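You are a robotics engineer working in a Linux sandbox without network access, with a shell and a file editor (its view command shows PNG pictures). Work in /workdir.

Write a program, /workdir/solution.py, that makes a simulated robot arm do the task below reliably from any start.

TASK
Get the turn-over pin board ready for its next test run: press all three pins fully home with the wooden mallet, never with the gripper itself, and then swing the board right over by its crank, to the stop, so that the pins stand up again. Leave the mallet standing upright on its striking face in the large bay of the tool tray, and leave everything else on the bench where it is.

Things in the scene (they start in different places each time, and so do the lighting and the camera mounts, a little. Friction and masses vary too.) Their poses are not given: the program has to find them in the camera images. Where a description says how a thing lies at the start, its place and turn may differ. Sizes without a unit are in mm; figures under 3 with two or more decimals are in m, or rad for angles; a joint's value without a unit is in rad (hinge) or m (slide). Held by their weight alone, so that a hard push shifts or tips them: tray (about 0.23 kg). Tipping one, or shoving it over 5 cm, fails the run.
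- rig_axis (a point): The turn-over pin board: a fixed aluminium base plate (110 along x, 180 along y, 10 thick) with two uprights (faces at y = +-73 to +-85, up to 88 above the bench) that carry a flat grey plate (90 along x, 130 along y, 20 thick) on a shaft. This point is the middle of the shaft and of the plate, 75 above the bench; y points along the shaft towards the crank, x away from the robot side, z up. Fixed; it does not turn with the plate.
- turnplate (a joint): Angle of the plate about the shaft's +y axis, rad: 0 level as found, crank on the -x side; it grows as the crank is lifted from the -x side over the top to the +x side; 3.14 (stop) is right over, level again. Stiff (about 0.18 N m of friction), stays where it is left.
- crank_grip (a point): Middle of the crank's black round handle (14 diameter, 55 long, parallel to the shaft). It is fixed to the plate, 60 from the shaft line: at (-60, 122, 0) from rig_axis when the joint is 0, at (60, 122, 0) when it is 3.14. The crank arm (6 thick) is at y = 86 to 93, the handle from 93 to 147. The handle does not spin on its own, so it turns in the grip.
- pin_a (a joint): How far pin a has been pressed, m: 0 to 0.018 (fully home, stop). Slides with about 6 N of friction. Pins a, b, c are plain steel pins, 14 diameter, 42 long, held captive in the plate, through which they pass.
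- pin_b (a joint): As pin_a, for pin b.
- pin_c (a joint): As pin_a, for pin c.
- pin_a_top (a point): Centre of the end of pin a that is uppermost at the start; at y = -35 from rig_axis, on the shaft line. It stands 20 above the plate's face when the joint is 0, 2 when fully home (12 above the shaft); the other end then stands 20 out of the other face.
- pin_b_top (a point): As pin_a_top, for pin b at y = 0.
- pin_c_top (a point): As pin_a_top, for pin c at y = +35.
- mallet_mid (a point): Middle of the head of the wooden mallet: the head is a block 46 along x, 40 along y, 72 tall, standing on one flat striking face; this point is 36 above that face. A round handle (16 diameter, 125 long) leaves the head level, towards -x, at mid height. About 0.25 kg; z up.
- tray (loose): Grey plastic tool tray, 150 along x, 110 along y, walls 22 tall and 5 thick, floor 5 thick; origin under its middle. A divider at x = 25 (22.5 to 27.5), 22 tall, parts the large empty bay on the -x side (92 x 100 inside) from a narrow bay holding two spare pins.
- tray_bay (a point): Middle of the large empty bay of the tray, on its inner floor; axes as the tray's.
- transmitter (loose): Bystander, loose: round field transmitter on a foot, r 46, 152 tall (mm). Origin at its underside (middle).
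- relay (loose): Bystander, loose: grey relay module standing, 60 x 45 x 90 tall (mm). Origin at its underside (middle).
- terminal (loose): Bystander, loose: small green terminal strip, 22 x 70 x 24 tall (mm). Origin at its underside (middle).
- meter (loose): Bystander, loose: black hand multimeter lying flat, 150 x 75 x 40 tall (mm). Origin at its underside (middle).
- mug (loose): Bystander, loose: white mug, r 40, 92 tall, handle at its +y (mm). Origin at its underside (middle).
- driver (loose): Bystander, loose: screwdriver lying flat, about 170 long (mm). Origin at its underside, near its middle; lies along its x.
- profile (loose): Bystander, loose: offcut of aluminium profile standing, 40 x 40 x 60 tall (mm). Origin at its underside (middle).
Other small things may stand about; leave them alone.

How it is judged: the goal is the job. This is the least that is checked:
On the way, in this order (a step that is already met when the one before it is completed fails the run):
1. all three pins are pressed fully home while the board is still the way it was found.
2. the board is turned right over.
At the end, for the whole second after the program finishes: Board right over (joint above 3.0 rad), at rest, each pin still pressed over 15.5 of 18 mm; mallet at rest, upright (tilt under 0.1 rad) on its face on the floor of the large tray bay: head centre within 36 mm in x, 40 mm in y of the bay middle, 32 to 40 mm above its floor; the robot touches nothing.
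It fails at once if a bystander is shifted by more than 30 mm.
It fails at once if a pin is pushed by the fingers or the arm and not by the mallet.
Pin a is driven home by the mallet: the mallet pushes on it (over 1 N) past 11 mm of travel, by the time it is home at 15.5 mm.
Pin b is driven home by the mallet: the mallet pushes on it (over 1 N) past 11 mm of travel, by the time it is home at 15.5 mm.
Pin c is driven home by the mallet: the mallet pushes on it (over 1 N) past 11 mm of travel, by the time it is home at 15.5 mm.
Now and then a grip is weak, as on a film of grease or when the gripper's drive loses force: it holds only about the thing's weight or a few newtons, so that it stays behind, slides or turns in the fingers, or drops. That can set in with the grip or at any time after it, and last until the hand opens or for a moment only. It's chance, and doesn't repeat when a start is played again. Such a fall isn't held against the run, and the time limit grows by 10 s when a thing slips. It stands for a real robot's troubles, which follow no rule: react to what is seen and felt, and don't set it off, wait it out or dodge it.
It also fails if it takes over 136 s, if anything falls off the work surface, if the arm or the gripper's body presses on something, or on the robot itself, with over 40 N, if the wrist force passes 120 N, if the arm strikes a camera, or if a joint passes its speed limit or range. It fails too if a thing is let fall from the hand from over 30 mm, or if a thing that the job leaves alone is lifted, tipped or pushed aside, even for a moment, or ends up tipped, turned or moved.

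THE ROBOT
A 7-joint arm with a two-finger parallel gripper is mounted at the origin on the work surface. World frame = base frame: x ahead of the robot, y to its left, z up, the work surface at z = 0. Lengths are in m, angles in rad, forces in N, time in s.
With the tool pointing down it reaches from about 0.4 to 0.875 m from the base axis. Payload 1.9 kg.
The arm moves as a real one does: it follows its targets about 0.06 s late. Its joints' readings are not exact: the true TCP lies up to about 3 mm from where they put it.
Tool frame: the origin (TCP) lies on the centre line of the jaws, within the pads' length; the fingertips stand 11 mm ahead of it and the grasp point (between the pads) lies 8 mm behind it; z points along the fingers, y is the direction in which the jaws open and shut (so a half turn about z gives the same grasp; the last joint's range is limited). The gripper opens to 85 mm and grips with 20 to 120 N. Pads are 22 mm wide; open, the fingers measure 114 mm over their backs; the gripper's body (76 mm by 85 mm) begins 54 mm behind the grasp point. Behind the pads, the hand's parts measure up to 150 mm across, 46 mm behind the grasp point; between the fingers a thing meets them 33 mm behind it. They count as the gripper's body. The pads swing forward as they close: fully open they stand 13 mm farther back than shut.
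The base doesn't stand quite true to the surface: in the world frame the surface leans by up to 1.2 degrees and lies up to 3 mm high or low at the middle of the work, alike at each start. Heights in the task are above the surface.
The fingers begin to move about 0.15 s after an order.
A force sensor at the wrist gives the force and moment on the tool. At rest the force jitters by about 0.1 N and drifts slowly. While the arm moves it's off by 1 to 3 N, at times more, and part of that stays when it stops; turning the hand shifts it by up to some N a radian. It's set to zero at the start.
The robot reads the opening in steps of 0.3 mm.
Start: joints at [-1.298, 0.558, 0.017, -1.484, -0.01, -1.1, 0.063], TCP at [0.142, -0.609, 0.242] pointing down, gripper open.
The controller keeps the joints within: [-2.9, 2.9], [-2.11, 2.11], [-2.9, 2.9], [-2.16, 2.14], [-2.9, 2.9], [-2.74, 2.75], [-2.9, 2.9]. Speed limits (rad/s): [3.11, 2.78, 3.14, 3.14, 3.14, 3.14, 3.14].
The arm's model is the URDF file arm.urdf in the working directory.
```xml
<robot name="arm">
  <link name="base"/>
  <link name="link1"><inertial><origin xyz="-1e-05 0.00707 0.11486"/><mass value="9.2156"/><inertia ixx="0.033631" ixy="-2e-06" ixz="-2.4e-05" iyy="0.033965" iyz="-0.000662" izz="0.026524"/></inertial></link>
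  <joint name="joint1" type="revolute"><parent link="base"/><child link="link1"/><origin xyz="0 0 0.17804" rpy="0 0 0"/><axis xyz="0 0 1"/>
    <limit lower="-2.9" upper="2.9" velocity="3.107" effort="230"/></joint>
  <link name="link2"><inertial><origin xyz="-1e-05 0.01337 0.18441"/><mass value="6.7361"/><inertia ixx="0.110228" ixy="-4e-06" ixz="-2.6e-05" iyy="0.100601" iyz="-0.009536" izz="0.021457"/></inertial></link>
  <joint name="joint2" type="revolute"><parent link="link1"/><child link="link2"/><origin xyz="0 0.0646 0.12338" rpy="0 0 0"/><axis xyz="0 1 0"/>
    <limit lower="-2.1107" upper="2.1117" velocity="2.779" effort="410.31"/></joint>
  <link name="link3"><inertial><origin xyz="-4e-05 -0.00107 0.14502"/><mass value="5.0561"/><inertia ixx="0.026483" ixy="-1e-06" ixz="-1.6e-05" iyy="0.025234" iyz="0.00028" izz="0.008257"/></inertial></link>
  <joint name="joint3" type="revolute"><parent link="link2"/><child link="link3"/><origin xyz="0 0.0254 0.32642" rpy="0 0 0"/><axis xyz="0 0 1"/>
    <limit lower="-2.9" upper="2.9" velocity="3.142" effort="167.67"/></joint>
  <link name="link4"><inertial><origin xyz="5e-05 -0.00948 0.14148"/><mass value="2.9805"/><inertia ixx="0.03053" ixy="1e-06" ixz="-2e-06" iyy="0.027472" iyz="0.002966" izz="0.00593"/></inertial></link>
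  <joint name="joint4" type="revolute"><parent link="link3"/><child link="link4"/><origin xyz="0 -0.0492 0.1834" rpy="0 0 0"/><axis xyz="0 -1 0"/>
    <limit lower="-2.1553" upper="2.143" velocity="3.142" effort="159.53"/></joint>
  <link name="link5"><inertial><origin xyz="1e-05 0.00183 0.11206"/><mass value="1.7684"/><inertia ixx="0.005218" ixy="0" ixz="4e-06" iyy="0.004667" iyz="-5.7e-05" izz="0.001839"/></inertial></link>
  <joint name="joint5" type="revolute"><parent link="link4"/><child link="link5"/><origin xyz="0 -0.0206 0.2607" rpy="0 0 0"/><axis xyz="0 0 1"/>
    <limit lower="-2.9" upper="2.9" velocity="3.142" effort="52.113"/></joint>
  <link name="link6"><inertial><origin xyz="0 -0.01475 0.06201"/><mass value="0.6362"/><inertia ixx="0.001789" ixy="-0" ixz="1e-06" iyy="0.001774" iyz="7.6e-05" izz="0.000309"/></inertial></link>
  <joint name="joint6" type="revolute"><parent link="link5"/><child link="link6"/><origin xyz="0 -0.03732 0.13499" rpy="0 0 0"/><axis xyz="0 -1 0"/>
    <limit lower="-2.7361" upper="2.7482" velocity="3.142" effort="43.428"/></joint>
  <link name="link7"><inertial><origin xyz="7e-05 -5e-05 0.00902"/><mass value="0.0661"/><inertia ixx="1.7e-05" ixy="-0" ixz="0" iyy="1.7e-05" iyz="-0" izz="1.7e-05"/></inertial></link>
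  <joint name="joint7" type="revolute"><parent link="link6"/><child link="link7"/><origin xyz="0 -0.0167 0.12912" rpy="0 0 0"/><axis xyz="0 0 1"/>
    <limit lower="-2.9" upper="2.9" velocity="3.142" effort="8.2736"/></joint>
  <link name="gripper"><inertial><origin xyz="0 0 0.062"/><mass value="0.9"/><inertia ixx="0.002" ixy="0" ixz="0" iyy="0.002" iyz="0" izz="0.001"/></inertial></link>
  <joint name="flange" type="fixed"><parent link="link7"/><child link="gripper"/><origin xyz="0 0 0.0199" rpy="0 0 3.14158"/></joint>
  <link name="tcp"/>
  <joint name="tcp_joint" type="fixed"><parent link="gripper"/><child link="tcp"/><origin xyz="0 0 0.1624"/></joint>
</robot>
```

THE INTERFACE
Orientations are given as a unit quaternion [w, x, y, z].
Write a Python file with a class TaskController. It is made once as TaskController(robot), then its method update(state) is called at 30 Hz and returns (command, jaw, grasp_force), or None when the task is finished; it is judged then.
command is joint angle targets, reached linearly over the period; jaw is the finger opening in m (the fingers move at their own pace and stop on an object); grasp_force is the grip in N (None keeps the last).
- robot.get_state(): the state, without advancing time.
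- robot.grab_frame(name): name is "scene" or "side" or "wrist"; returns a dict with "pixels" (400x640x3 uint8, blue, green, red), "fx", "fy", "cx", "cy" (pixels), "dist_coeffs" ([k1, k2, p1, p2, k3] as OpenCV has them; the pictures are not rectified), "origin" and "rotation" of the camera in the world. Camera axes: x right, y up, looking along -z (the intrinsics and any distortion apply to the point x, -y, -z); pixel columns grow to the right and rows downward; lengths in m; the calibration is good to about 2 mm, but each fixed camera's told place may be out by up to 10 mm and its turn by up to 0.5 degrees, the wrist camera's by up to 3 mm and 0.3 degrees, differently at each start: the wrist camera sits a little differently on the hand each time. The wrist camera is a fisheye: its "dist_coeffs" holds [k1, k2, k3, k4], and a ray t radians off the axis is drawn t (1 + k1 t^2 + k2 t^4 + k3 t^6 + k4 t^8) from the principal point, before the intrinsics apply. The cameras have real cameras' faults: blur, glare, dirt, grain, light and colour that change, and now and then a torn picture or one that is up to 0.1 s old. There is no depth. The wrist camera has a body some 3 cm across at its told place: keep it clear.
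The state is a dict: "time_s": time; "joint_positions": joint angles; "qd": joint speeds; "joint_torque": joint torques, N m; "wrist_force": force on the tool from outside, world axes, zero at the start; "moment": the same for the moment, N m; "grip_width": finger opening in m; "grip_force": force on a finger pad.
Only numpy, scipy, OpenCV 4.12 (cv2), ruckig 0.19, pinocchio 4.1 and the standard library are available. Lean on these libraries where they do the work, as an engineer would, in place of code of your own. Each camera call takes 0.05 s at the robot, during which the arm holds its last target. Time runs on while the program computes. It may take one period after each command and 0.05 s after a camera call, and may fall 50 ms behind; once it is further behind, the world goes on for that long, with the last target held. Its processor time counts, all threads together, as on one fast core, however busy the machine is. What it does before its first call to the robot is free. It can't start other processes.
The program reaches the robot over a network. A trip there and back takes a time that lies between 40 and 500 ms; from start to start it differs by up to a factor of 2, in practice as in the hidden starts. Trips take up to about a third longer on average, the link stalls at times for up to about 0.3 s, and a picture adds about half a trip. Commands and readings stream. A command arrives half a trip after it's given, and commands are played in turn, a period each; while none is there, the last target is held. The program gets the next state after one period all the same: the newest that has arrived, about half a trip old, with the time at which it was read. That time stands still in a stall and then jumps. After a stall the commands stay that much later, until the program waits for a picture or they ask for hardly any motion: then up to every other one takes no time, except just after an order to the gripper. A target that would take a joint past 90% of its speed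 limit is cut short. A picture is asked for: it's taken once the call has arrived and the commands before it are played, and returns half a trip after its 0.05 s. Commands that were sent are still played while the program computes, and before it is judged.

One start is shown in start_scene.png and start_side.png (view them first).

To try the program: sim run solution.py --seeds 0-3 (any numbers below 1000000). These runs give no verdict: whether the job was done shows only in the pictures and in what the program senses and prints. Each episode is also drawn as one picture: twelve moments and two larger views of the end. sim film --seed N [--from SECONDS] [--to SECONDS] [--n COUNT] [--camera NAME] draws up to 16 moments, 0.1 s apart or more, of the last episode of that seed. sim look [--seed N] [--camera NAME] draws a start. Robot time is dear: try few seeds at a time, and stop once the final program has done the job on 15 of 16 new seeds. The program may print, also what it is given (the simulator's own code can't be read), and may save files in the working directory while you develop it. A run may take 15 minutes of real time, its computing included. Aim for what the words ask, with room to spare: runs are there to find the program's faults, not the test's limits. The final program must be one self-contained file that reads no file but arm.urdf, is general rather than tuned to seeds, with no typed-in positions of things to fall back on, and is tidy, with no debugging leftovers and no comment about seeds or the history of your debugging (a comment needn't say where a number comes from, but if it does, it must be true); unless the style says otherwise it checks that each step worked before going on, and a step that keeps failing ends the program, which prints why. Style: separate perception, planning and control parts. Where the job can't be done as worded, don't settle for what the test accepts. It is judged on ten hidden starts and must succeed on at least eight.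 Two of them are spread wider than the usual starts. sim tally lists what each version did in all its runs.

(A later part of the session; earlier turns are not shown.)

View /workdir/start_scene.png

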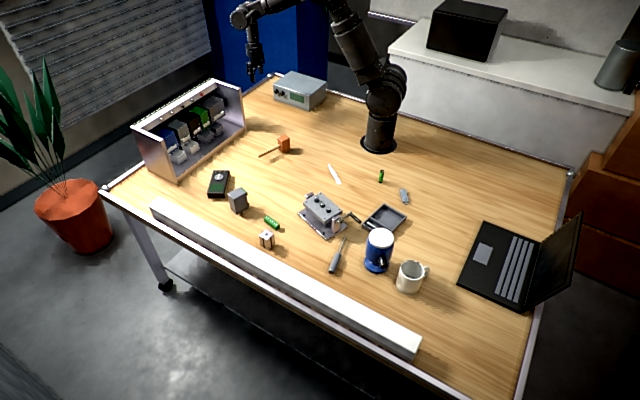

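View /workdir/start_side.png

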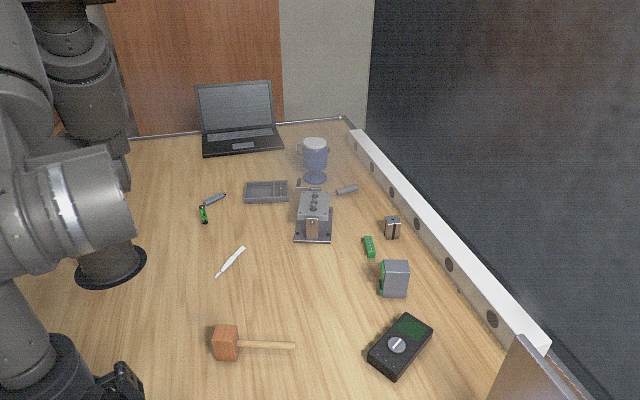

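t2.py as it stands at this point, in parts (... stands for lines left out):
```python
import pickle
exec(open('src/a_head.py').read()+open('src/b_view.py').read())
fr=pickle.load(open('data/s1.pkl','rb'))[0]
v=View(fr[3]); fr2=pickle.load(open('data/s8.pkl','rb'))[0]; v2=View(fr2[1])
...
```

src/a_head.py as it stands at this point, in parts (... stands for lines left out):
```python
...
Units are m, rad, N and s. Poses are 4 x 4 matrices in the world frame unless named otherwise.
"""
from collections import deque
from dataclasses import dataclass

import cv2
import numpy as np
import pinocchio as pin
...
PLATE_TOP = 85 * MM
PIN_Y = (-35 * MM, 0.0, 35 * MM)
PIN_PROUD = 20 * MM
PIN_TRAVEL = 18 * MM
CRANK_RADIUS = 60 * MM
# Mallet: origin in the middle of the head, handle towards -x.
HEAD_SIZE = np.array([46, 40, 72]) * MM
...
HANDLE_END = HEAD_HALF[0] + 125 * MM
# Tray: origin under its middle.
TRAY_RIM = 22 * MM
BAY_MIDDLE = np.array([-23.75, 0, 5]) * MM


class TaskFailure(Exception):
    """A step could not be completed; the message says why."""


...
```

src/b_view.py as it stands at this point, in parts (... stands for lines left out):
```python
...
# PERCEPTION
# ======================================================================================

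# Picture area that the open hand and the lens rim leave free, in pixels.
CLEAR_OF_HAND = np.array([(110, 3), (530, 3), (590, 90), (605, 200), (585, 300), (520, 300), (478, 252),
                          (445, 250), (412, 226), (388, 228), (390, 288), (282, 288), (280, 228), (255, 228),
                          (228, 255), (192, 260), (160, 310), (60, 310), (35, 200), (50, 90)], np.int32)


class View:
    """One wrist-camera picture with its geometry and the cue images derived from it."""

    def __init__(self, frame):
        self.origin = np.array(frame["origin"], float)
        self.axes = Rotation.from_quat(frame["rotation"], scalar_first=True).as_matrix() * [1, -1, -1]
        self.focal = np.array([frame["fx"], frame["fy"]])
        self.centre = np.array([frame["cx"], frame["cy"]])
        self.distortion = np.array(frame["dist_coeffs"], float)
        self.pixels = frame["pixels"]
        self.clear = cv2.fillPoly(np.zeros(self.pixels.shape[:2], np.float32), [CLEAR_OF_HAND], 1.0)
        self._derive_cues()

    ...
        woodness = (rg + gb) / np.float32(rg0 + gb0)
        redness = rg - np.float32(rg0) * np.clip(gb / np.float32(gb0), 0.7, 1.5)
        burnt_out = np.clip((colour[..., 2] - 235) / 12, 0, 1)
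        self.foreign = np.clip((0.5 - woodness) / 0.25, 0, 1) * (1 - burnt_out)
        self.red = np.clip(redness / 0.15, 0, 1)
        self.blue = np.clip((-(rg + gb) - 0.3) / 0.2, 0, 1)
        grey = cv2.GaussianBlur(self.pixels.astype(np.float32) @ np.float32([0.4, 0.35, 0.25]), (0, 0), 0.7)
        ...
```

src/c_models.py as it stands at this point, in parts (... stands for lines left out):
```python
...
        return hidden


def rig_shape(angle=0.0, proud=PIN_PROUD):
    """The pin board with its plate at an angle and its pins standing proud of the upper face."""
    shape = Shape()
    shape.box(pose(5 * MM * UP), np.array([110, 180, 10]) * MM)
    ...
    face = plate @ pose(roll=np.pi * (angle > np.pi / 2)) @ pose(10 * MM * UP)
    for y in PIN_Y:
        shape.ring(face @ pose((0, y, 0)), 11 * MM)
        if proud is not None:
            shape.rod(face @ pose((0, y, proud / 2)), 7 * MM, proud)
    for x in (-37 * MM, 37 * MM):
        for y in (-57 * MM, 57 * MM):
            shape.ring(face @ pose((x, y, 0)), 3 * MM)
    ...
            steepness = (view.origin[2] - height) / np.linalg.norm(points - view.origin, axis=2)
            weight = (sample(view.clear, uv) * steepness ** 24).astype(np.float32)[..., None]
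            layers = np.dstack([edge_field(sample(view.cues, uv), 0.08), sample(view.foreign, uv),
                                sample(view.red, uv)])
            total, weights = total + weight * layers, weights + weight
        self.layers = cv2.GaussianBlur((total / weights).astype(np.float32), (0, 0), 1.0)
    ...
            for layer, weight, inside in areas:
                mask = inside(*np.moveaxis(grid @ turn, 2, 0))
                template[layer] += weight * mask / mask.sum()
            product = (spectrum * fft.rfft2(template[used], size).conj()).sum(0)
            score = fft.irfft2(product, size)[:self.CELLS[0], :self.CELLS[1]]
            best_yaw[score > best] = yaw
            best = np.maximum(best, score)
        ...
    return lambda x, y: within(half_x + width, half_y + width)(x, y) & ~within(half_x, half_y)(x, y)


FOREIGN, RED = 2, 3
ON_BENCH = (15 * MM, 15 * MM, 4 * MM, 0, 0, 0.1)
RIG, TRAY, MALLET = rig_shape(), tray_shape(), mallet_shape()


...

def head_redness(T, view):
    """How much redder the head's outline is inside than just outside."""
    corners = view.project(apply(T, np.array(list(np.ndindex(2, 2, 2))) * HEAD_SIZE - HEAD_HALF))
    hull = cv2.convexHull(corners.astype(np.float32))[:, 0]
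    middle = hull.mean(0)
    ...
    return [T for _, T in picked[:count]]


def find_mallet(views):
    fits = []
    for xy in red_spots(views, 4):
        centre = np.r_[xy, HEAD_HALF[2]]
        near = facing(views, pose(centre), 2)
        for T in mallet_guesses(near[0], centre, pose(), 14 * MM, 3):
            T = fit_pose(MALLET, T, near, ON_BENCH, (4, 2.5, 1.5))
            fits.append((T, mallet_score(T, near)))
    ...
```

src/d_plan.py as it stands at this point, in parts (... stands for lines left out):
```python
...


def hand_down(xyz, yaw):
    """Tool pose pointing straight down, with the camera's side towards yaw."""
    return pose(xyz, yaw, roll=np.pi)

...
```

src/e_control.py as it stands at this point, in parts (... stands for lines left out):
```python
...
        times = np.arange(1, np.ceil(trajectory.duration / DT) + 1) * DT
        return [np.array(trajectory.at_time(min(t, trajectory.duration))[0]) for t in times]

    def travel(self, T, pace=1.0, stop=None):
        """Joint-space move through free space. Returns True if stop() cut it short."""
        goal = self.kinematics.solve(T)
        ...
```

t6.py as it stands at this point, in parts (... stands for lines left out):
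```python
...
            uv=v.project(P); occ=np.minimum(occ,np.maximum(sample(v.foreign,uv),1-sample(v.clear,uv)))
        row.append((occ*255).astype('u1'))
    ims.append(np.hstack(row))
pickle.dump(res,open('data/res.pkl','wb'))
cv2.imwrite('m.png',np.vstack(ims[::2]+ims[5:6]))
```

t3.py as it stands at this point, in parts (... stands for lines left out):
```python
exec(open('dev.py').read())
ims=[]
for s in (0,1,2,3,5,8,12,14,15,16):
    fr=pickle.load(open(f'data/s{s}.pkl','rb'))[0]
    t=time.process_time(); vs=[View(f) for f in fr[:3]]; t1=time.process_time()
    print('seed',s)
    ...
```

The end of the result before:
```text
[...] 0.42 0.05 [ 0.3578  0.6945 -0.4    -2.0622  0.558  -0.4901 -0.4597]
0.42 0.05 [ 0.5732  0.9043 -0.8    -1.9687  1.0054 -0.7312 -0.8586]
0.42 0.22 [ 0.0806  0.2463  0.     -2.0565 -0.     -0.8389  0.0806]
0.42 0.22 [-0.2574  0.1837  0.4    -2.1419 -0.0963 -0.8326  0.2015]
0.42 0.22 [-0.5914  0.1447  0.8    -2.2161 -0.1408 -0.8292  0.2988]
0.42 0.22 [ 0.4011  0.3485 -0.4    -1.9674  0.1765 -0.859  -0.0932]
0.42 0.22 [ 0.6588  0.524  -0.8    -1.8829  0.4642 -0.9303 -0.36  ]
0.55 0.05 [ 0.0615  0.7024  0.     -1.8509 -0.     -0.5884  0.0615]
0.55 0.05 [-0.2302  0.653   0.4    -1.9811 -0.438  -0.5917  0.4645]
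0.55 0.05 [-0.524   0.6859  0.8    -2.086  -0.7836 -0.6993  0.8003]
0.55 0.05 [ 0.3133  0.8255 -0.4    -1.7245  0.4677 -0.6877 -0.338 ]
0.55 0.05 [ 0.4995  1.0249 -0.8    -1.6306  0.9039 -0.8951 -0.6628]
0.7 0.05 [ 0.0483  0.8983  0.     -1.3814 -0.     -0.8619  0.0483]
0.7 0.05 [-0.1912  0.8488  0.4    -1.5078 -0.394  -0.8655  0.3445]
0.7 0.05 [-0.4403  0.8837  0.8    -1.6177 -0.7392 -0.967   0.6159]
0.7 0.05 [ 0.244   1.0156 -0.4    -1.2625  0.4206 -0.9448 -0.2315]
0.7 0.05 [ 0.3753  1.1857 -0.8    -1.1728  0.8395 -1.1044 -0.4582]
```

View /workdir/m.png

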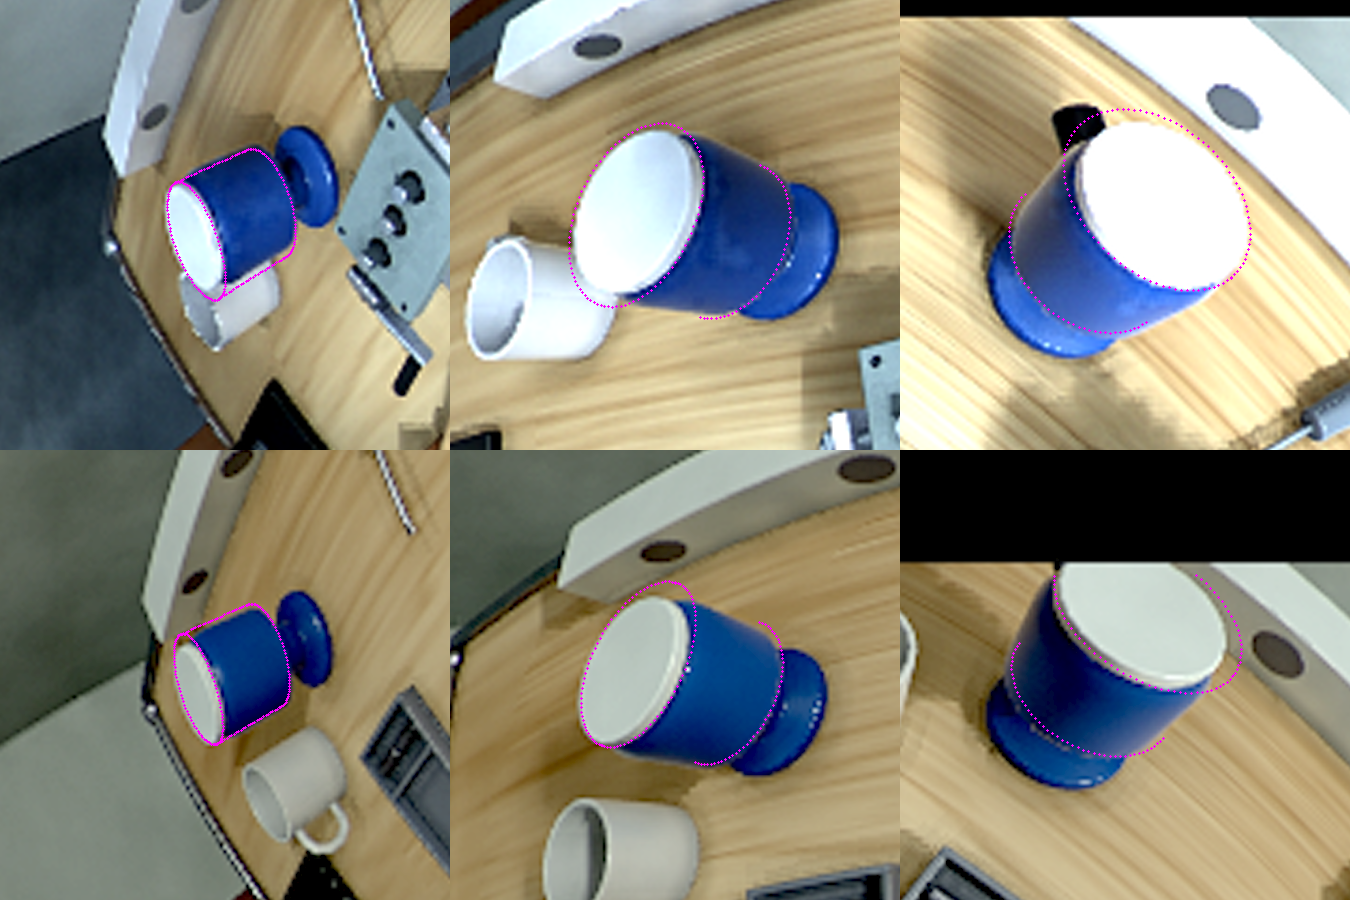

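```bash
cd /workdir; python3 - <<'E'
s=open('src/a_head.py').read()
s=s.replace("from dataclasses import dataclass\n","from dataclasses import dataclass\nfrom itertools import product\n")
s=s.replace("PIN_TRAVEL = 18 * MM\n","PIN_HOME = 2 * MM\n")
s=s.replace("BAY_MIDDLE = np.array([-23.75, 0, 5]) * MM\n","BAY_MIDDLE = np.array([-23.75, 0, 5]) * MM\n# The transmitter is the one bystander that reaches up to the wide part of the hand.\nTRANSMITTER_RADIUS = 46 * MM\nTRANSMITTER_HEIGHT = 152 * MM\n")
s+='''def tilt_of(T):
    """Angle between the z axis and the vertical, whichever way up."""
    return np.arccos(min(1.0, abs(T[2, 2])))


def blend(A, B, u):
    """The pose a share u of the way from A to B."""
    out = shifted(A, u * (B[:3, 3] - A[:3, 3]))
    out[:3, :3] = pin.exp3(u * pin.log3(B[:3, :3] @ A[:3, :3].T)) @ A[:3, :3]
    return out


def separation(A, B):
    """Distance and angle between two poses."""
    return np.linalg.norm(A[:3, 3] - B[:3, 3]), np.linalg.norm(pin.log3(B[:3, :3] @ A[:3, :3].T))


def box_corners(size):
    return (np.array(list(np.ndindex(2, 2, 2))) - 0.5) * size


'''
open('src/a_head.py','w').write(s)

s=open('src/b_view.py').read()
a=s.index("# Picture area"); b=s.index("class View")
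s=s[:a]+'''# Picture areas, in pixels, that the hand and the lens rim leave free: open, and holding the mallet.
CLEAR_OPEN = np.array([(110, 3), (530, 3), (590, 90), (605, 200), (585, 300), (520, 300), (478, 252),
                       (445, 250), (412, 226), (388, 228), (390, 288), (282, 288), (280, 228), (255, 228),
                       (228, 255), (192, 260), (160, 310), (60, 310), (35, 200), (50, 90)], np.int32)
CLEAR_HOLDING = np.array([(110, 3), (530, 3), (600, 218), (372, 218), (372, 286), (300, 286), (300, 218),
                          (40, 218)], np.int32)


'''+s[b:]
s=s.replace("def __init__(self, frame):\n","def __init__(self, frame, tool=None, clear=CLEAR_OPEN):\n        self.tool = tool\n").replace("[CLEAR_OF_HAND]","[clear]")
s=s.replace('''        self.foreign = np.clip((0.5 - woodness) / 0.25, 0, 1) * (1 - burnt_out)
''','''        not_wood = np.clip((0.5 - woodness) / 0.25, 0, 1)
        self.foreign = not_wood * (1 - burnt_out)
        self.maybe_foreign = not_wood * (1 - 0.6 * burnt_out)
''')
open('src/b_view.py','w').write(s)

s=open('src/c_models.py').read()
import re
s=re.sub(r"    print\(.*\n","",s)
s=s.replace("sample(view.red, uv)])","sample(view.red, uv), sample(view.blue, uv)])").replace("FOREIGN, RED = 2, 3","FOREIGN, RED, BLUE = 2, 3, 4")
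s=s.replace("np.array(list(np.ndindex(2, 2, 2))) * HEAD_SIZE - HEAD_HALF","box_corners(HEAD_SIZE)")
s=s.replace("product = (spectrum","overlap = (spectrum").replace("irfft2(product,","irfft2(overlap,")
s=s.replace("RIG, TRAY, MALLET = rig_shape(), tray_shape(), mallet_shape()","LOOSE = np.array([15 * MM, 15 * MM, 15 * MM, 0.2, 0.2, 0.2])\nRIG, TRAY, MALLET = rig_shape(), tray_shape(), mallet_shape()")
s=s.replace("def rig_shape(angle=0.0, proud=PIN_PROUD):\n    \"\"\"The pin board with its plate at an angle and its pins standing proud of the upper face.\"\"\"","def rig_shape(angle=0.0):\n    \"\"\"The pin board with its plate at an angle. The pins are left out: their height is not known.\"\"\"")
s=s.replace('''        if proud is not None:
            shape.rod(face @ pose((0, y, proud / 2)), 7 * MM, proud)
''','')
a=s.index("def find_mallet(views):")
s=s[:a]+'''def fit_mallet(views, centre, rests=(pose(),), spread=ON_BENCH):
    """The best mallet pose near centre, and its score, over the given ways of lying."""
    near = facing(views, pose(centre), 3)[:2 if len(views) == 3 else 3]
    fits = [fit_pose(MALLET, T, near, spread, (4, 2.5, 1.5))
            for rest in rests for T in mallet_guesses(near[0], centre, rest, 14 * MM, 3 if len(rests) == 1 else 2)]
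    return max(((T, mallet_score(T, near)) for T in fits), key=lambda fit: fit[1], default=(pose(centre), 0.0))


def find_mallet(views):
    """The mallet standing on the bench."""
    return max((fit_mallet(views, np.r_[xy, HEAD_HALF[2]]) for xy in red_spots(views, 4)), key=lambda fit: fit[1])


def find_fallen_mallet(views):
    """The mallet lying any way, on the bench or on top of something."""
    rests = [pose(pitch=pitch, roll=roll) for pitch in (0, -0.3, 0.3) for roll in (0, np.pi / 2)]
    rests += [pose(roll=0.7), pose(roll=-0.7), pose(pitch=np.pi / 2)]
    blobs = [cv2.GaussianBlur(v.red * v.clear, (0, 0), 6) - cv2.blur(v.red * v.clear, (70, 70)) for v in views]
    across = np.arange(-48, 49, 4) * MM
    offsets = np.array(list(product(across, across, np.arange(20, 141, 6) * MM)))
    best = (pose(), 0.0)
    for xy in red_spots(views, 3):
        points = offsets + np.r_[xy, 0]
        centre = points[sum(sample(blob, v.project(points)) for blob, v in zip(blobs, views)).argmax()]
        best = max(best, fit_mallet(views, centre, rests, LOOSE), key=lambda fit: fit[1])
        if best[1] > 0.7:
            break
    return best


def mallet_in_hand(view, expected):
    """Pose of the held mallet and its edge score. It may have slid or turned between the pads."""
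    tool = view.tool
    field = cv2.GaussianBlur(view.edges, (0, 0), 2.5)
    held = np.linalg.inv(tool) @ expected
    slides = np.array([(x, 0, z) for x in (-8, -4, 0, 4, 8) for z in range(-12, 41, 4)]) * MM @ tool[:3, :3].T
    scored = []
    for turn in np.arange(-0.9, 0.91, 0.1):
        T = tool @ pose(pitch=turn) @ held
        points, tangents = visible_edges(MALLET, T, view)
        if len(points) > 20:
            _, normals, weights = view.project_edges(points, tangents)
            scores = edge_response(field, view.project(points + slides[:, None]), normals) @ weights / weights.sum()
            scored.append((scores.max(), shifted(T, slides[scores.argmax()])))
    guesses = [expected] + [T for _, T in sorted(scored, key=lambda entry: -entry[0])[:2]]
    fits = [fit_pose(MALLET, T, [view], LOOSE / 3, (6, 4, 2.5, 2)) for T in guesses]
    scores = [edge_score(MALLET, T, [view]) for T in fits]
    best = np.argmax(np.add(scores, [0.04, 0, 0][:len(scores)]))
    return fits[best], scores[best]


def find_transmitter(views):
    """Bench position of the blue transmitter, or None if it is not in sight."""
    shape = Shape()
    shape.rod(pose(104 * MM * UP), 43 * MM, 84 * MM)
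    plan = PlanView(views, 70 * MM)
    blue = cv2.GaussianBlur(plan.layers[..., BLUE], (0, 0), 8)
    steps = np.arange(-40, 41, 8) * MM
    best = (None, 0.25)
    for cell in plan.peaks(blue, 2, 0.1):
        if blue[cell] > 0.05:
            guesses = [pose((*(plan.xy[cell] + shift), 0)) for shift in product(steps, steps)]
            near = facing(views, guesses[len(guesses) // 2], 2)
            T = max(guesses, key=lambda guess: edge_score(shape, guess, near))
            T = fit_pose(shape, T, near, (10 * MM, 10 * MM, 0, 0, 0, 0))
            best = max(best, (T[:2, 3], edge_score(shape, T, near)), key=lambda fit: fit[1])
    return best[0]


def plate_angle(rig, view):
    """Angle of the plate and the edge score of the board at that angle."""
    angles = np.linspace(0, np.pi, 33)
    for step in (0.02, 0.01, None):
        scores = [edge_score(rig_shape(a), rig, [view]) for a in angles]
        angle = angles[np.argmax(scores)]
        if step is None:
            return angle, max(scores)
        rig = fit_pose(rig_shape(angle), rig, [view], np.divide(ON_BENCH, 3), (4, 2.5, 1.5))
        angles = angle + step * np.arange(-5, 6)


def pin_heights(rig, view):
    """How far each pin stands above the level plate, from a slanting view."""
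    rig = fit_pose(RIG, rig, [view], np.divide(ON_BENCH, 3), (4, 2.5, 1.5))
    top = Shape()
    top.ring(pose(), 7 * MM)
    heights = np.arange(1, 22, 0.5) * MM
    return np.array([max(heights, key=lambda h: edge_score(top, rig @ pose((0, y, PLATE_TOP + h)), [view]))
                     for y in PIN_Y])


class Clutter:
    """Rates points by how likely they are to run into something on the bench."""

    def __init__(self, views, rig, tray, transmitter):
        known = [apply(tray @ pose(11 * MM * UP), box_corners(np.array([158, 118, 26]) * MM)),
                 apply(rig @ pose(45 * MM * UP), box_corners(np.array([118, 188, 94]) * MM))]
        self.masks = []
        for view in views:
            mask = view.maybe_foreign.copy()
            for corners in known:
                cv2.fillConvexPoly(mask, cv2.convexHull(np.rint(view.project(corners)).astype(np.int32)), 0.0)
            self.masks.append((view, cv2.blur(cv2.dilate(mask, np.ones((5, 5), np.uint8)), (5, 5))))
        self.posts = [] if transmitter is None else [(transmitter, TRANSMITTER_RADIUS, TRANSMITTER_HEIGHT)]

    def occupancy(self, points):
        """Near 1 where every view shows something other than wood, so that a thing may be there."""
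        least, total, count = np.ones(len(points)), 0.5 * 1e-3, 1e-3
        for view, mask in self.masks:
            uv = view.project(points)
            seen, value = sample(view.clear, uv) > 0.5, sample(mask, uv)
            least = np.where(seen, np.minimum(least, value), least)
            total, count = total + seen * value, count + seen
        return 0.7 * least + 0.3 * (total / count) ** 2

    def risk(self, points, posts=(), margin=20 * MM):
        """Mean occupancy, plus how deep the points come into the margin round each (xy, radius, height)."""
        risk = self.occupancy(points).mean() + 5 * (points[:, 2].min() < 4 * MM)
        for xy, radius, height in [*self.posts, *posts]:
            gap = np.maximum(np.linalg.norm(points[:, :2] - xy, axis=1) - radius, points[:, 2] - height).min()
            risk += max(0.0, 1 - gap / margin) ** 2
        return risk


'''
s=s.replace("    near = facing(views, pose(centre), 3)[:2 if len(views) == 3 else 3]\n","    near = facing(views, pose(centre), 2)\n")
open('src/c_models.py','w').write(s)
E
cat > src/d_plan.py <<'E'
# ======================================================================================
# PLANNING
# ======================================================================================

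JAW_OPEN = 85 * MM
CAMERA_OFFSET = np.array([68, -10, -131]) * MM
HOVER_HEIGHT = 0.21     # TCP height at which the hand, and the mallet in it, clear all bystanders
CRANK_GRIP_Y = 126 * MM
CRANK_JAW = 30 * MM


class Kinematics:
    LIMITS = np.array([2.85, 2.05, 2.85, 2.12, 2.85, 2.7, 2.82])
    TWISTS = (0.0, -0.4, 0.4, -0.8, 0.8)    # of the upper arm; they widen the wrist's range and the near reach
    WRIST_BEND = 0.25                       # least bend that keeps the wrist off its singularity

    def __init__(self):
        self.model = pin.buildModelFromUrdf("arm.urdf")
        self.data = self.model.createData()
        self.tcp = self.model.getFrameId("tcp")

    def forward(self, q):
        pin.framesForwardKinematics(self.model, self.data, np.asarray(q))
        return self.data.oMf[self.tcp].homogeneous.copy()

    def inverse(self, T, q):
        """Joint angles for T by damped Newton steps from q, whose twist is kept; None if there are none."""
        q = np.array(q, float)
        moving = [0, 1, 3, 4, 5, 6]
        for _ in range(30):
            now = self.forward(q)
            error = np.r_[T[:3, 3] - now[:3, 3], pin.log3(T[:3, :3] @ now[:3, :3].T)]
            if np.abs(error).max() < 1e-5:
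                return q
            J = pin.computeFrameJacobian(self.model, self.data, q, self.tcp, pin.LOCAL_WORLD_ALIGNED)[:, moving]
            step = np.linalg.solve(J.T @ J + 1e-5 * np.eye(6), J.T @ error)
            q[moving] += step * min(1, 0.4 / np.abs(step).max())
        return None

    def allowed(self, q, slack=0.0):
        return q is not None and (np.abs(q) < self.LIMITS + slack).all() and q[5] < slack - self.WRIST_BEND

    def can_follow(self, q, poses):
        """Whether straight moves from q through the poses stay within the limits."""
        for A, B in zip([self.forward(q), *poses], poses):
            for u in (1 / 3, 2 / 3, 1):
                q = self.inverse(blend(A, B, u), q)
                if not self.allowed(q):
                    return False
        return True

    def entry(self, poses):
        """Joint angles for the first pose from which the others can be followed, or None."""
        bearing = np.arctan2(poses[0][1, 3], poses[0][0, 3])
        for twist in self.TWISTS:
            q = self.inverse(poses[0], [bearing - 0.7 * twist, 0.5, twist, -1.7, -0.5 * twist, -0.9,
                                        bearing - yaw_of(poses[0]) + 0.5 * twist])
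            if q is not None:
                q[6] = wrap(q[6])
                if self.allowed(q) and self.can_follow(q, poses[1:]):
                    return q
        return None

    def cheapest(self, options, purpose):
        """Of (cost, poses, payload) options, the cheapest that the arm can follow: (entry angles, payload)."""
        for _, poses, payload in sorted(options, key=lambda option: option[0]):
            q = self.entry(poses)
            if q is not None:
                return q, payload
        raise TaskFailure(f"no way within the arm's reach to {purpose}")


def hand_down(xyz, yaw):
    """Tool pose pointing straight down, with the camera's side towards yaw."""
    return pose(xyz, yaw, roll=np.pi)


def at_height(T, height):
    return shifted(T, (height - T[2, 3]) * UP)


def backed_off(T, distance):
    return T @ pose((0, 0, -distance))


def hand_points(opening):
    """Points on the outside of fingers, body and camera, in the tool frame."""
    share = opening / JAW_OPEN
    finger = np.array([(11, 14.5 + 42.5 * share, 11), (19, 32 + 43 * share, -25 - 28 * share),
                       (19, 63 + 8 * share, -76 - 24 * share)])
    side = np.vstack([np.linspace(finger[:-1], finger[1:], 5).reshape(-1, 3), [(38, 43, -62), (38, 43, -120)]])
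    points = [side * (x, y, 1) for x in (-1, 1) for y in (-1, 1)]
    return np.vstack([np.vstack(points) * MM, CAMERA_OFFSET + box_corners(34 * MM)])


def handle_points(start, margin):
    """Points under the mallet's handle from start outwards, widened by a margin, in the mallet's frame."""
    return np.array(list(product(-np.linspace(start, HANDLE_END + margin, 10),
                                 np.linspace(-1, 1, 5) * (8 * MM + margin), [-8 * MM])))


@dataclass
class Grasp:
    """A hold on the mallet's head: the tool pose in the mallet's frame, and the width between the pads."""
    tool: np.ndarray
    width: float

    @property
    def jaw(self):
        """Opening with which the fingers pass the head."""
        return self.width + 26 * MM


def mallet_grasps():
    """(cost, grasp) for each hold on the head's upper end. Best is straight down, across the cheeks,
    towards the centre of mass, with the handle under the camera."""
    for lean, flip in product((0, 0.25, -0.25, 0.5, -0.5, 0.78, -0.78), (0, np.pi)):
        reach = HEAD_HALF[2] * np.cos(lean) + HEAD_HALF[0] * abs(np.sin(lean))
        tool = pose((-8 * MM, 0, 0), pitch=lean) @ hand_down((reach - 28 * MM) * UP, np.pi + flip)
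        yield abs(lean) + 0.3 * (flip > 0), Grasp(tool, HEAD_SIZE[1])
        tool = pose(roll=lean) @ hand_down((0, 10 * MM * np.sin(lean), 23 * MM), np.pi / 2 + flip)
        yield abs(lean) + 0.7, Grasp(tool, HEAD_SIZE[0])


class Planner:
    """Chooses hand poses that the arm can reach and that keep clear of the things on the bench."""

    def __init__(self, kinematics):
        self.kinematics = kinematics
        self.rig = self.clutter = None

    def rig_posts(self):
        """The board and the room that the hand needs at the crank, as upright cylinders."""
        spots = [(0, -45, 62), (0, 45, 62), (-60, 124, 30), (0, 124, 30), (60, 124, 30)]
        return [(apply(self.rig, (x * MM, y * MM, 0))[:2], radius * MM, 0.09) for x, y, radius in spots]

    def viewpoint(self, xy, yaw, height):
        """Joint angles that put the camera above xy, or as near to that as the arm reaches."""
        options = []
        for turn, outward in product((0, 0.4, -0.4, 0.8, -0.8), (0, 0.03, 0.06, 0.1, 0.15, -0.05, -0.1, -0.2)):
            T = hand_down((*(xy + outward * unit(xy)), height), yaw + turn)
            options.append((0.1 * abs(turn) + abs(outward), [shifted(T, -T[:3, :3] @ CAMERA_OFFSET * [1, 1, 0])], None))
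        return self.kinematics.cheapest(options, "take a picture")[0]

    @staticmethod
    def pick_path(mallet, grasp):
        """Hover, approach, grasp, and finally the hover pose with the mallet turned upright."""
        at = mallet @ grasp.tool
        near = backed_off(at, 55 * MM)
        hover = at_height(near, max(HOVER_HEIGHT, near[2, 3] + 0.04))
        righting = Rotation.align_vectors([UP], [mallet[:3, 2]])[0].as_matrix()
        upright = hover.copy()
        upright[:3, :3] = righting @ hover[:3, :3]
        return [hover, near, at, at_height(at, hover[2, 3]), upright]

    def pick(self, mallet):
        options = []
        for cost, grasp in mallet_grasps():
            path = self.pick_path(mallet, grasp)
            if path[2][2, 2] < -np.cos(1.0):
                hand = apply(path[2], hand_points(grasp.jaw))
                options.append((cost + 2.5 * tilt_of(path[2]) ** 2 + self.clutter.risk(hand), path, grasp))
        return self.kinematics.cheapest(options, "pick up the mallet")

    def on_pin(self, index, heading, height):
        """Mallet pose with its face a height above the plate at a pin. The handle lies along the row, towards
        the pins that are still to do, and the face is set back from them."""
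        return self.rig @ pose((0, PIN_Y[index], PLATE_TOP + height + HEAD_HALF[2]), heading) @ pose((5 * MM, 0, 0))

    def press(self, held):
        """Entry angles and (heading, pin order) for pressing; held is the tool pose in the mallet's frame."""
        options = []
        for cost, heading, order in ((0, np.pi / 2, (2, 1, 0)), (0.15, -np.pi / 2, (0, 1, 2))):
            lowest = [self.on_pin(i, heading, -8 * MM) for i in order]
            points = [apply(lowest[-1], handle_points(90 * MM, 10 * MM))]
            points += [apply(T @ held, hand_points(HEAD_SIZE[1])) for T in lowest]
            path = [at_height(lowest[0] @ held, HOVER_HEIGHT)] + [T @ held for T in lowest]
            options.append((cost + self.clutter.risk(np.vstack(points)), path, (heading, order)))
        return self.kinematics.cheapest(options, "press the pins")

    def set_down(self, spot, held, jaw, q):
        """Entry angles and mallet pose for standing it on a spot with its handle over free bench."""
        options = []
        now = yaw_of(self.kinematics.forward(q) @ np.linalg.inv(held))
        handle = np.vstack([handle_points(50 * MM, margin) for margin in (5 * MM, 25 * MM, 45 * MM)])
        for yaw in np.radians(np.arange(0, 360, 10)):
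            mallet = pose(spot + HEAD_HALF[2] * UP, yaw)
            at = mallet @ held
            cost = (2 * self.clutter.risk(apply(mallet, handle)) + self.clutter.risk(apply(at, hand_points(jaw)))
                    + self.clutter.risk(apply(mallet, handle[:50]), self.rig_posts(), 40 * MM)
                    + 0.02 * abs(wrap(yaw - now)))
            path = [at_height(at, HOVER_HEIGHT), shifted(at, -10 * MM * UP), backed_off(at, 55 * MM)]
            options.append((cost, path, mallet))
        return self.kinematics.cheapest(options, "set the mallet down")

    def on_crank(self, angle, lean):
        """Tool pose on the crank's handle, leaning back towards the robot side by lean.

        The handle rolls along the pad that drives it. The depth allows for that, so that friction helps
        the crank round instead of wedging it.
        """
        depth = np.interp(angle + lean, (0, 1.2, 1.6, 2.3), (12 * MM, 3 * MM, 3 * MM, 6 * MM))
        handle = apply(pose(SHAFT_Z * UP, pitch=angle), (-CRANK_RADIUS, CRANK_GRIP_Y, 0))
        return self.rig @ pose(handle, pitch=-lean) @ hand_down(-depth * UP, -np.pi / 2)

    def crank(self, start, end, posts):
        """Entry angles and the hand's lean at both ends of a turn of the crank."""
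        options = []
        for first, last in product((0, 0.25, 0.5, -0.25), (0, 0.25, 0.45, 0.6, -0.25)):
            arc = [self.on_crank(a, b) for a, b in np.linspace((start, first), (end, last), 7)]
            near, away = backed_off(arc[0], 45 * MM), backed_off(arc[-1], 45 * MM)
            path = [at_height(near, HOVER_HEIGHT), near, *arc, shifted(arc[-1], -20 * MM * UP), away,
                    at_height(away, HOVER_HEIGHT)]
            hand = np.vstack([apply(T, hand_points(CRANK_JAW)) for T in path[1:-1]])
            cost = 0.1 * abs(first) + 0.1 * abs(last) + 0.05 * (min(first, last) < 0)
            options.append((cost + self.clutter.risk(hand, posts, 30 * MM), path, (first, last)))
        return self.kinematics.cheapest(options, "turn the crank")


E
python3 - <<'E'
s=open('/workdir/src/e_control.py').read()
a=s.index("    def travel(")
s=s[:a]+'''    def travel(self, goal, pace=1.0, watch=None):
        """Joint-space move through free space. If watch() becomes true the arm brakes and True is returned."""
        path = self._profile(self.q, goal, np.multiply(self.JOINT_SPEED, pace), np.multiply(self.JOINT_ACCEL, pace))
        for q in path:
            step, self.q = q - self.q, q
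            yield
            if watch and watch():
                for share in np.linspace(0.9, 0, 10):
                    self.q = self.q + share * step
                    yield
                return True
        return False

    def follow(self, path, length, speed, stop=None):
        """Track path(u) for u from 0 to 1. Returns True if stop() cut it short.

        A guarded move does not advance while the readings are stalled.
        """
        length = max(length, 0.1 * MM)
        for s, in self._profile([0.0], [length], [speed], [0.7]):
            while stop and self.stale > 1:
                yield
            if stop and stop():
                return True
            goal = self.kinematics.inverse(path(s / length), self.q)
            if not self.kinematics.allowed(goal, slack=0.03):
                raise TaskFailure("a straight move leaves the arm's range")
            periods = int(np.abs(goal - self.q).max() / (2.0 * DT)) + 1
            for self.q in np.linspace(self.q, goal, periods + 1)[1:]:
                yield
        return False

    def line(self, T, speed=0.22, stop=None):
        start = self.target
        distance, angle = separation(start, T)
        return (yield from self.follow(lambda u: blend(start, T, u), np.hypot(distance, 0.25 * angle), speed, stop))

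    def push(self, T, speed, force):
        """Move down towards T until the upward force passes a limit. Returns the tool's pose then, or None."""
        def felt():
            return self.force[2] > force or np.linalg.norm(self.force) > 2 * force + 15

        if not (yield from self.line(T, speed, felt)):
            for _ in range(round(1.0 / DT)):
                if felt() or abs(self.actual[2, 3] - T[2, 3]) < 0.7 * MM:
                    break
                yield
        return self.actual if felt() else None

    def look(self, clear=CLEAR_OPEN):
        """A wrist picture taken with the arm at rest."""
        yield from self.wait(0.35)
        frame = self.robot.grab_frame("wrist")
        return View(frame, self.kinematics.forward(self.robot.get_state()["joint_positions"]), clear)


'''
open('/workdir/src/e_control.py','w').write(s)
E
cat > t7.py <<'E'
exec(open('an.py').read())
res=pickle.load(open('data/res.pkl','rb')); ims=[]
for s,(R,T,M) in res.items():
    fr=pickle.load(open(f'data/s{s}.pkl','rb'))[0]; vs=[View(f) for f in fr[:3]]
    t=time.process_time()
    X=find_transmitter(vs); t1=time.process_time()
    P=Planner(K); P.rig=R; P.clutter=Clutter(vs,R,T,X)
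    q,g=P.pick(M); q2,pr=P.press(g.tool); q3,m=P.set_down(apply(T,BAY_MIDDLE),g.tool,g.jaw,q2); q4,le=P.crank(0,np.pi,[(m[:2,3],.031,.077)])
    t2=time.process_time()
    F,sc=find_fallen_mallet(vs)
    print(s,X,'tw',q[2],q2[2],q3[2],q4[2],'g',g.width,round(tilt_of(g.tool),2),round(yaw_of(g.tool),2),pr,le,'pins',[(pin_heights(R,v)*1e3).tolist() for v in facing(vs,R,2)],'ang',np.round(plate_angle(R,vs[1]),2),'fallen',np.round(separation(F,M),3),round(sc,2),'t %.2f %.2f %.2f'%(t1-t,t2-t1,time.process_time()-t2))
    ims.append(draw(MALLET,m,facing(vs,m)[0],110))
sheet(ims,4)
E
OMP_NUM_THREADS=1 python3 t7.py
```

View /workdir/m.png

```text
0 [0.6715 0.3413] tw -0.4 0.0 0.0 0.0 g 0.04 0.0 3.14 (1.5707963267948966, (2, 1, 0)) (0, 0) pins [[11.0, 9.000000000000002, 16.0], [18.5, 18.5, 16.5]] ang [0.   0.58] fallen [0.008 0.033] 0.66 t 0.19 0.06 2.84
1 [ 0.6927 -0.6118] tw 0.0 0.0 0.0 0.0 g 0.04 0.0 3.14 (1.5707963267948966, (2, 1, 0)) (0, 0) pins [[9.5, 10.0, 15.5], [10.5, 14.0, 17.0]] ang [0.07 0.72] fallen [0.059 1.483] 0.51 t 0.22 0.05 2.73
2 [0.7126 0.2844] tw 0.0 0.0 0.0 0.0 g 0.04 0.0 3.14 (1.5707963267948966, (2, 1, 0)) (0, 0) pins [[12.0, 8.0, 6.500000000000001], [10.5, 10.0, 14.0]] ang [0.02 0.68] fallen [0.008 0.076] 0.49 t 0.22 0.05 2.81
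3 [0.7106 0.3416] tw 0.0 0.0 0.0 0.0 g 0.04 0.0 3.14 (1.5707963267948966, (2, 1, 0)) (0, 0) pins [[10.0, 7.5, 6.500000000000001], [10.5, 12.0, 12.5]] ang [0.01 0.75] fallen [0.001 0.03 ] 0.92 t 0.24 0.06 1.37
5 [0.7264 0.3711] tw 0.0 0.0 -0.4 0.0 g 0.04 0.0 3.14 (1.5707963267948966, (2, 1, 0)) (0, 0) pins [[14.5, 13.5, 20.0], [1.0, 1.0, 15.0]] ang [-0.04  0.67] fallen [0.001 0.042] 0.92 t 0.23 0.05 1.43
8 [0.6334 0.3231] tw 0.0 0.0 0.0 0.0 g 0.04 0.0 3.14 (1.5707963267948966, (2, 1, 0)) (0, 0) pins [[8.5, 6.500000000000001, 4.500000000000001], [13.5, 10.0, 19.0]] ang [0.06 0.72] fallen [0.003 0.05 ] 0.76 t 0.20 0.08 1.16
12 [0.6857 0.3384] tw 0.0 0.0 0.0 -0.8 g 0.04 0.0 3.14 (1.5707963267948966, (2, 1, 0)) (0, 0.6) pins [[11.5, 13.5, 10.0], [1.0, 1.0, 11.0]] ang [0.03 0.67] fallen [0.002 0.041] 0.99 t 0.21 0.06 1.13
14 [0.6806 0.2971] tw 0.0 0.0 0.0 0.0 g 0.04 0.0 3.14 (1.5707963267948966, (2, 1, 0)) (0, 0) pins [[10.0, 12.5, 8.5], [19.5, 18.5, 12.0]] ang [-0.04  0.7 ] fallen [0.001 0.043] 0.91 t 0.15 0.05 1.12
15 [0.6656 0.2822] tw 0.0 0.0 0.0 -0.8 g 0.04 0.0 3.14 (1.5707963267948966, (2, 1, 0)) (0, 0.6) pins [[8.5, 8.5, 18.000000000000004], [17.5, 11.0, 19.0]] ang [-0.02  0.63] fallen [0.005 0.169] 0.89 t 0.21 0.05 1.10
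16 [0.6813 0.3573] tw -0.4 0.0 0.0 0.0 g 0.04 0.0 3.14 (1.5707963267948966, (2, 1, 0)) (0, 0) pins [[21.5, 9.5, 8.0], [14.5, 21.5, 12.5]] ang [0.02 0.72] fallen [0.001 0.031] 1.03 t 0.22 0.05 1.14
```

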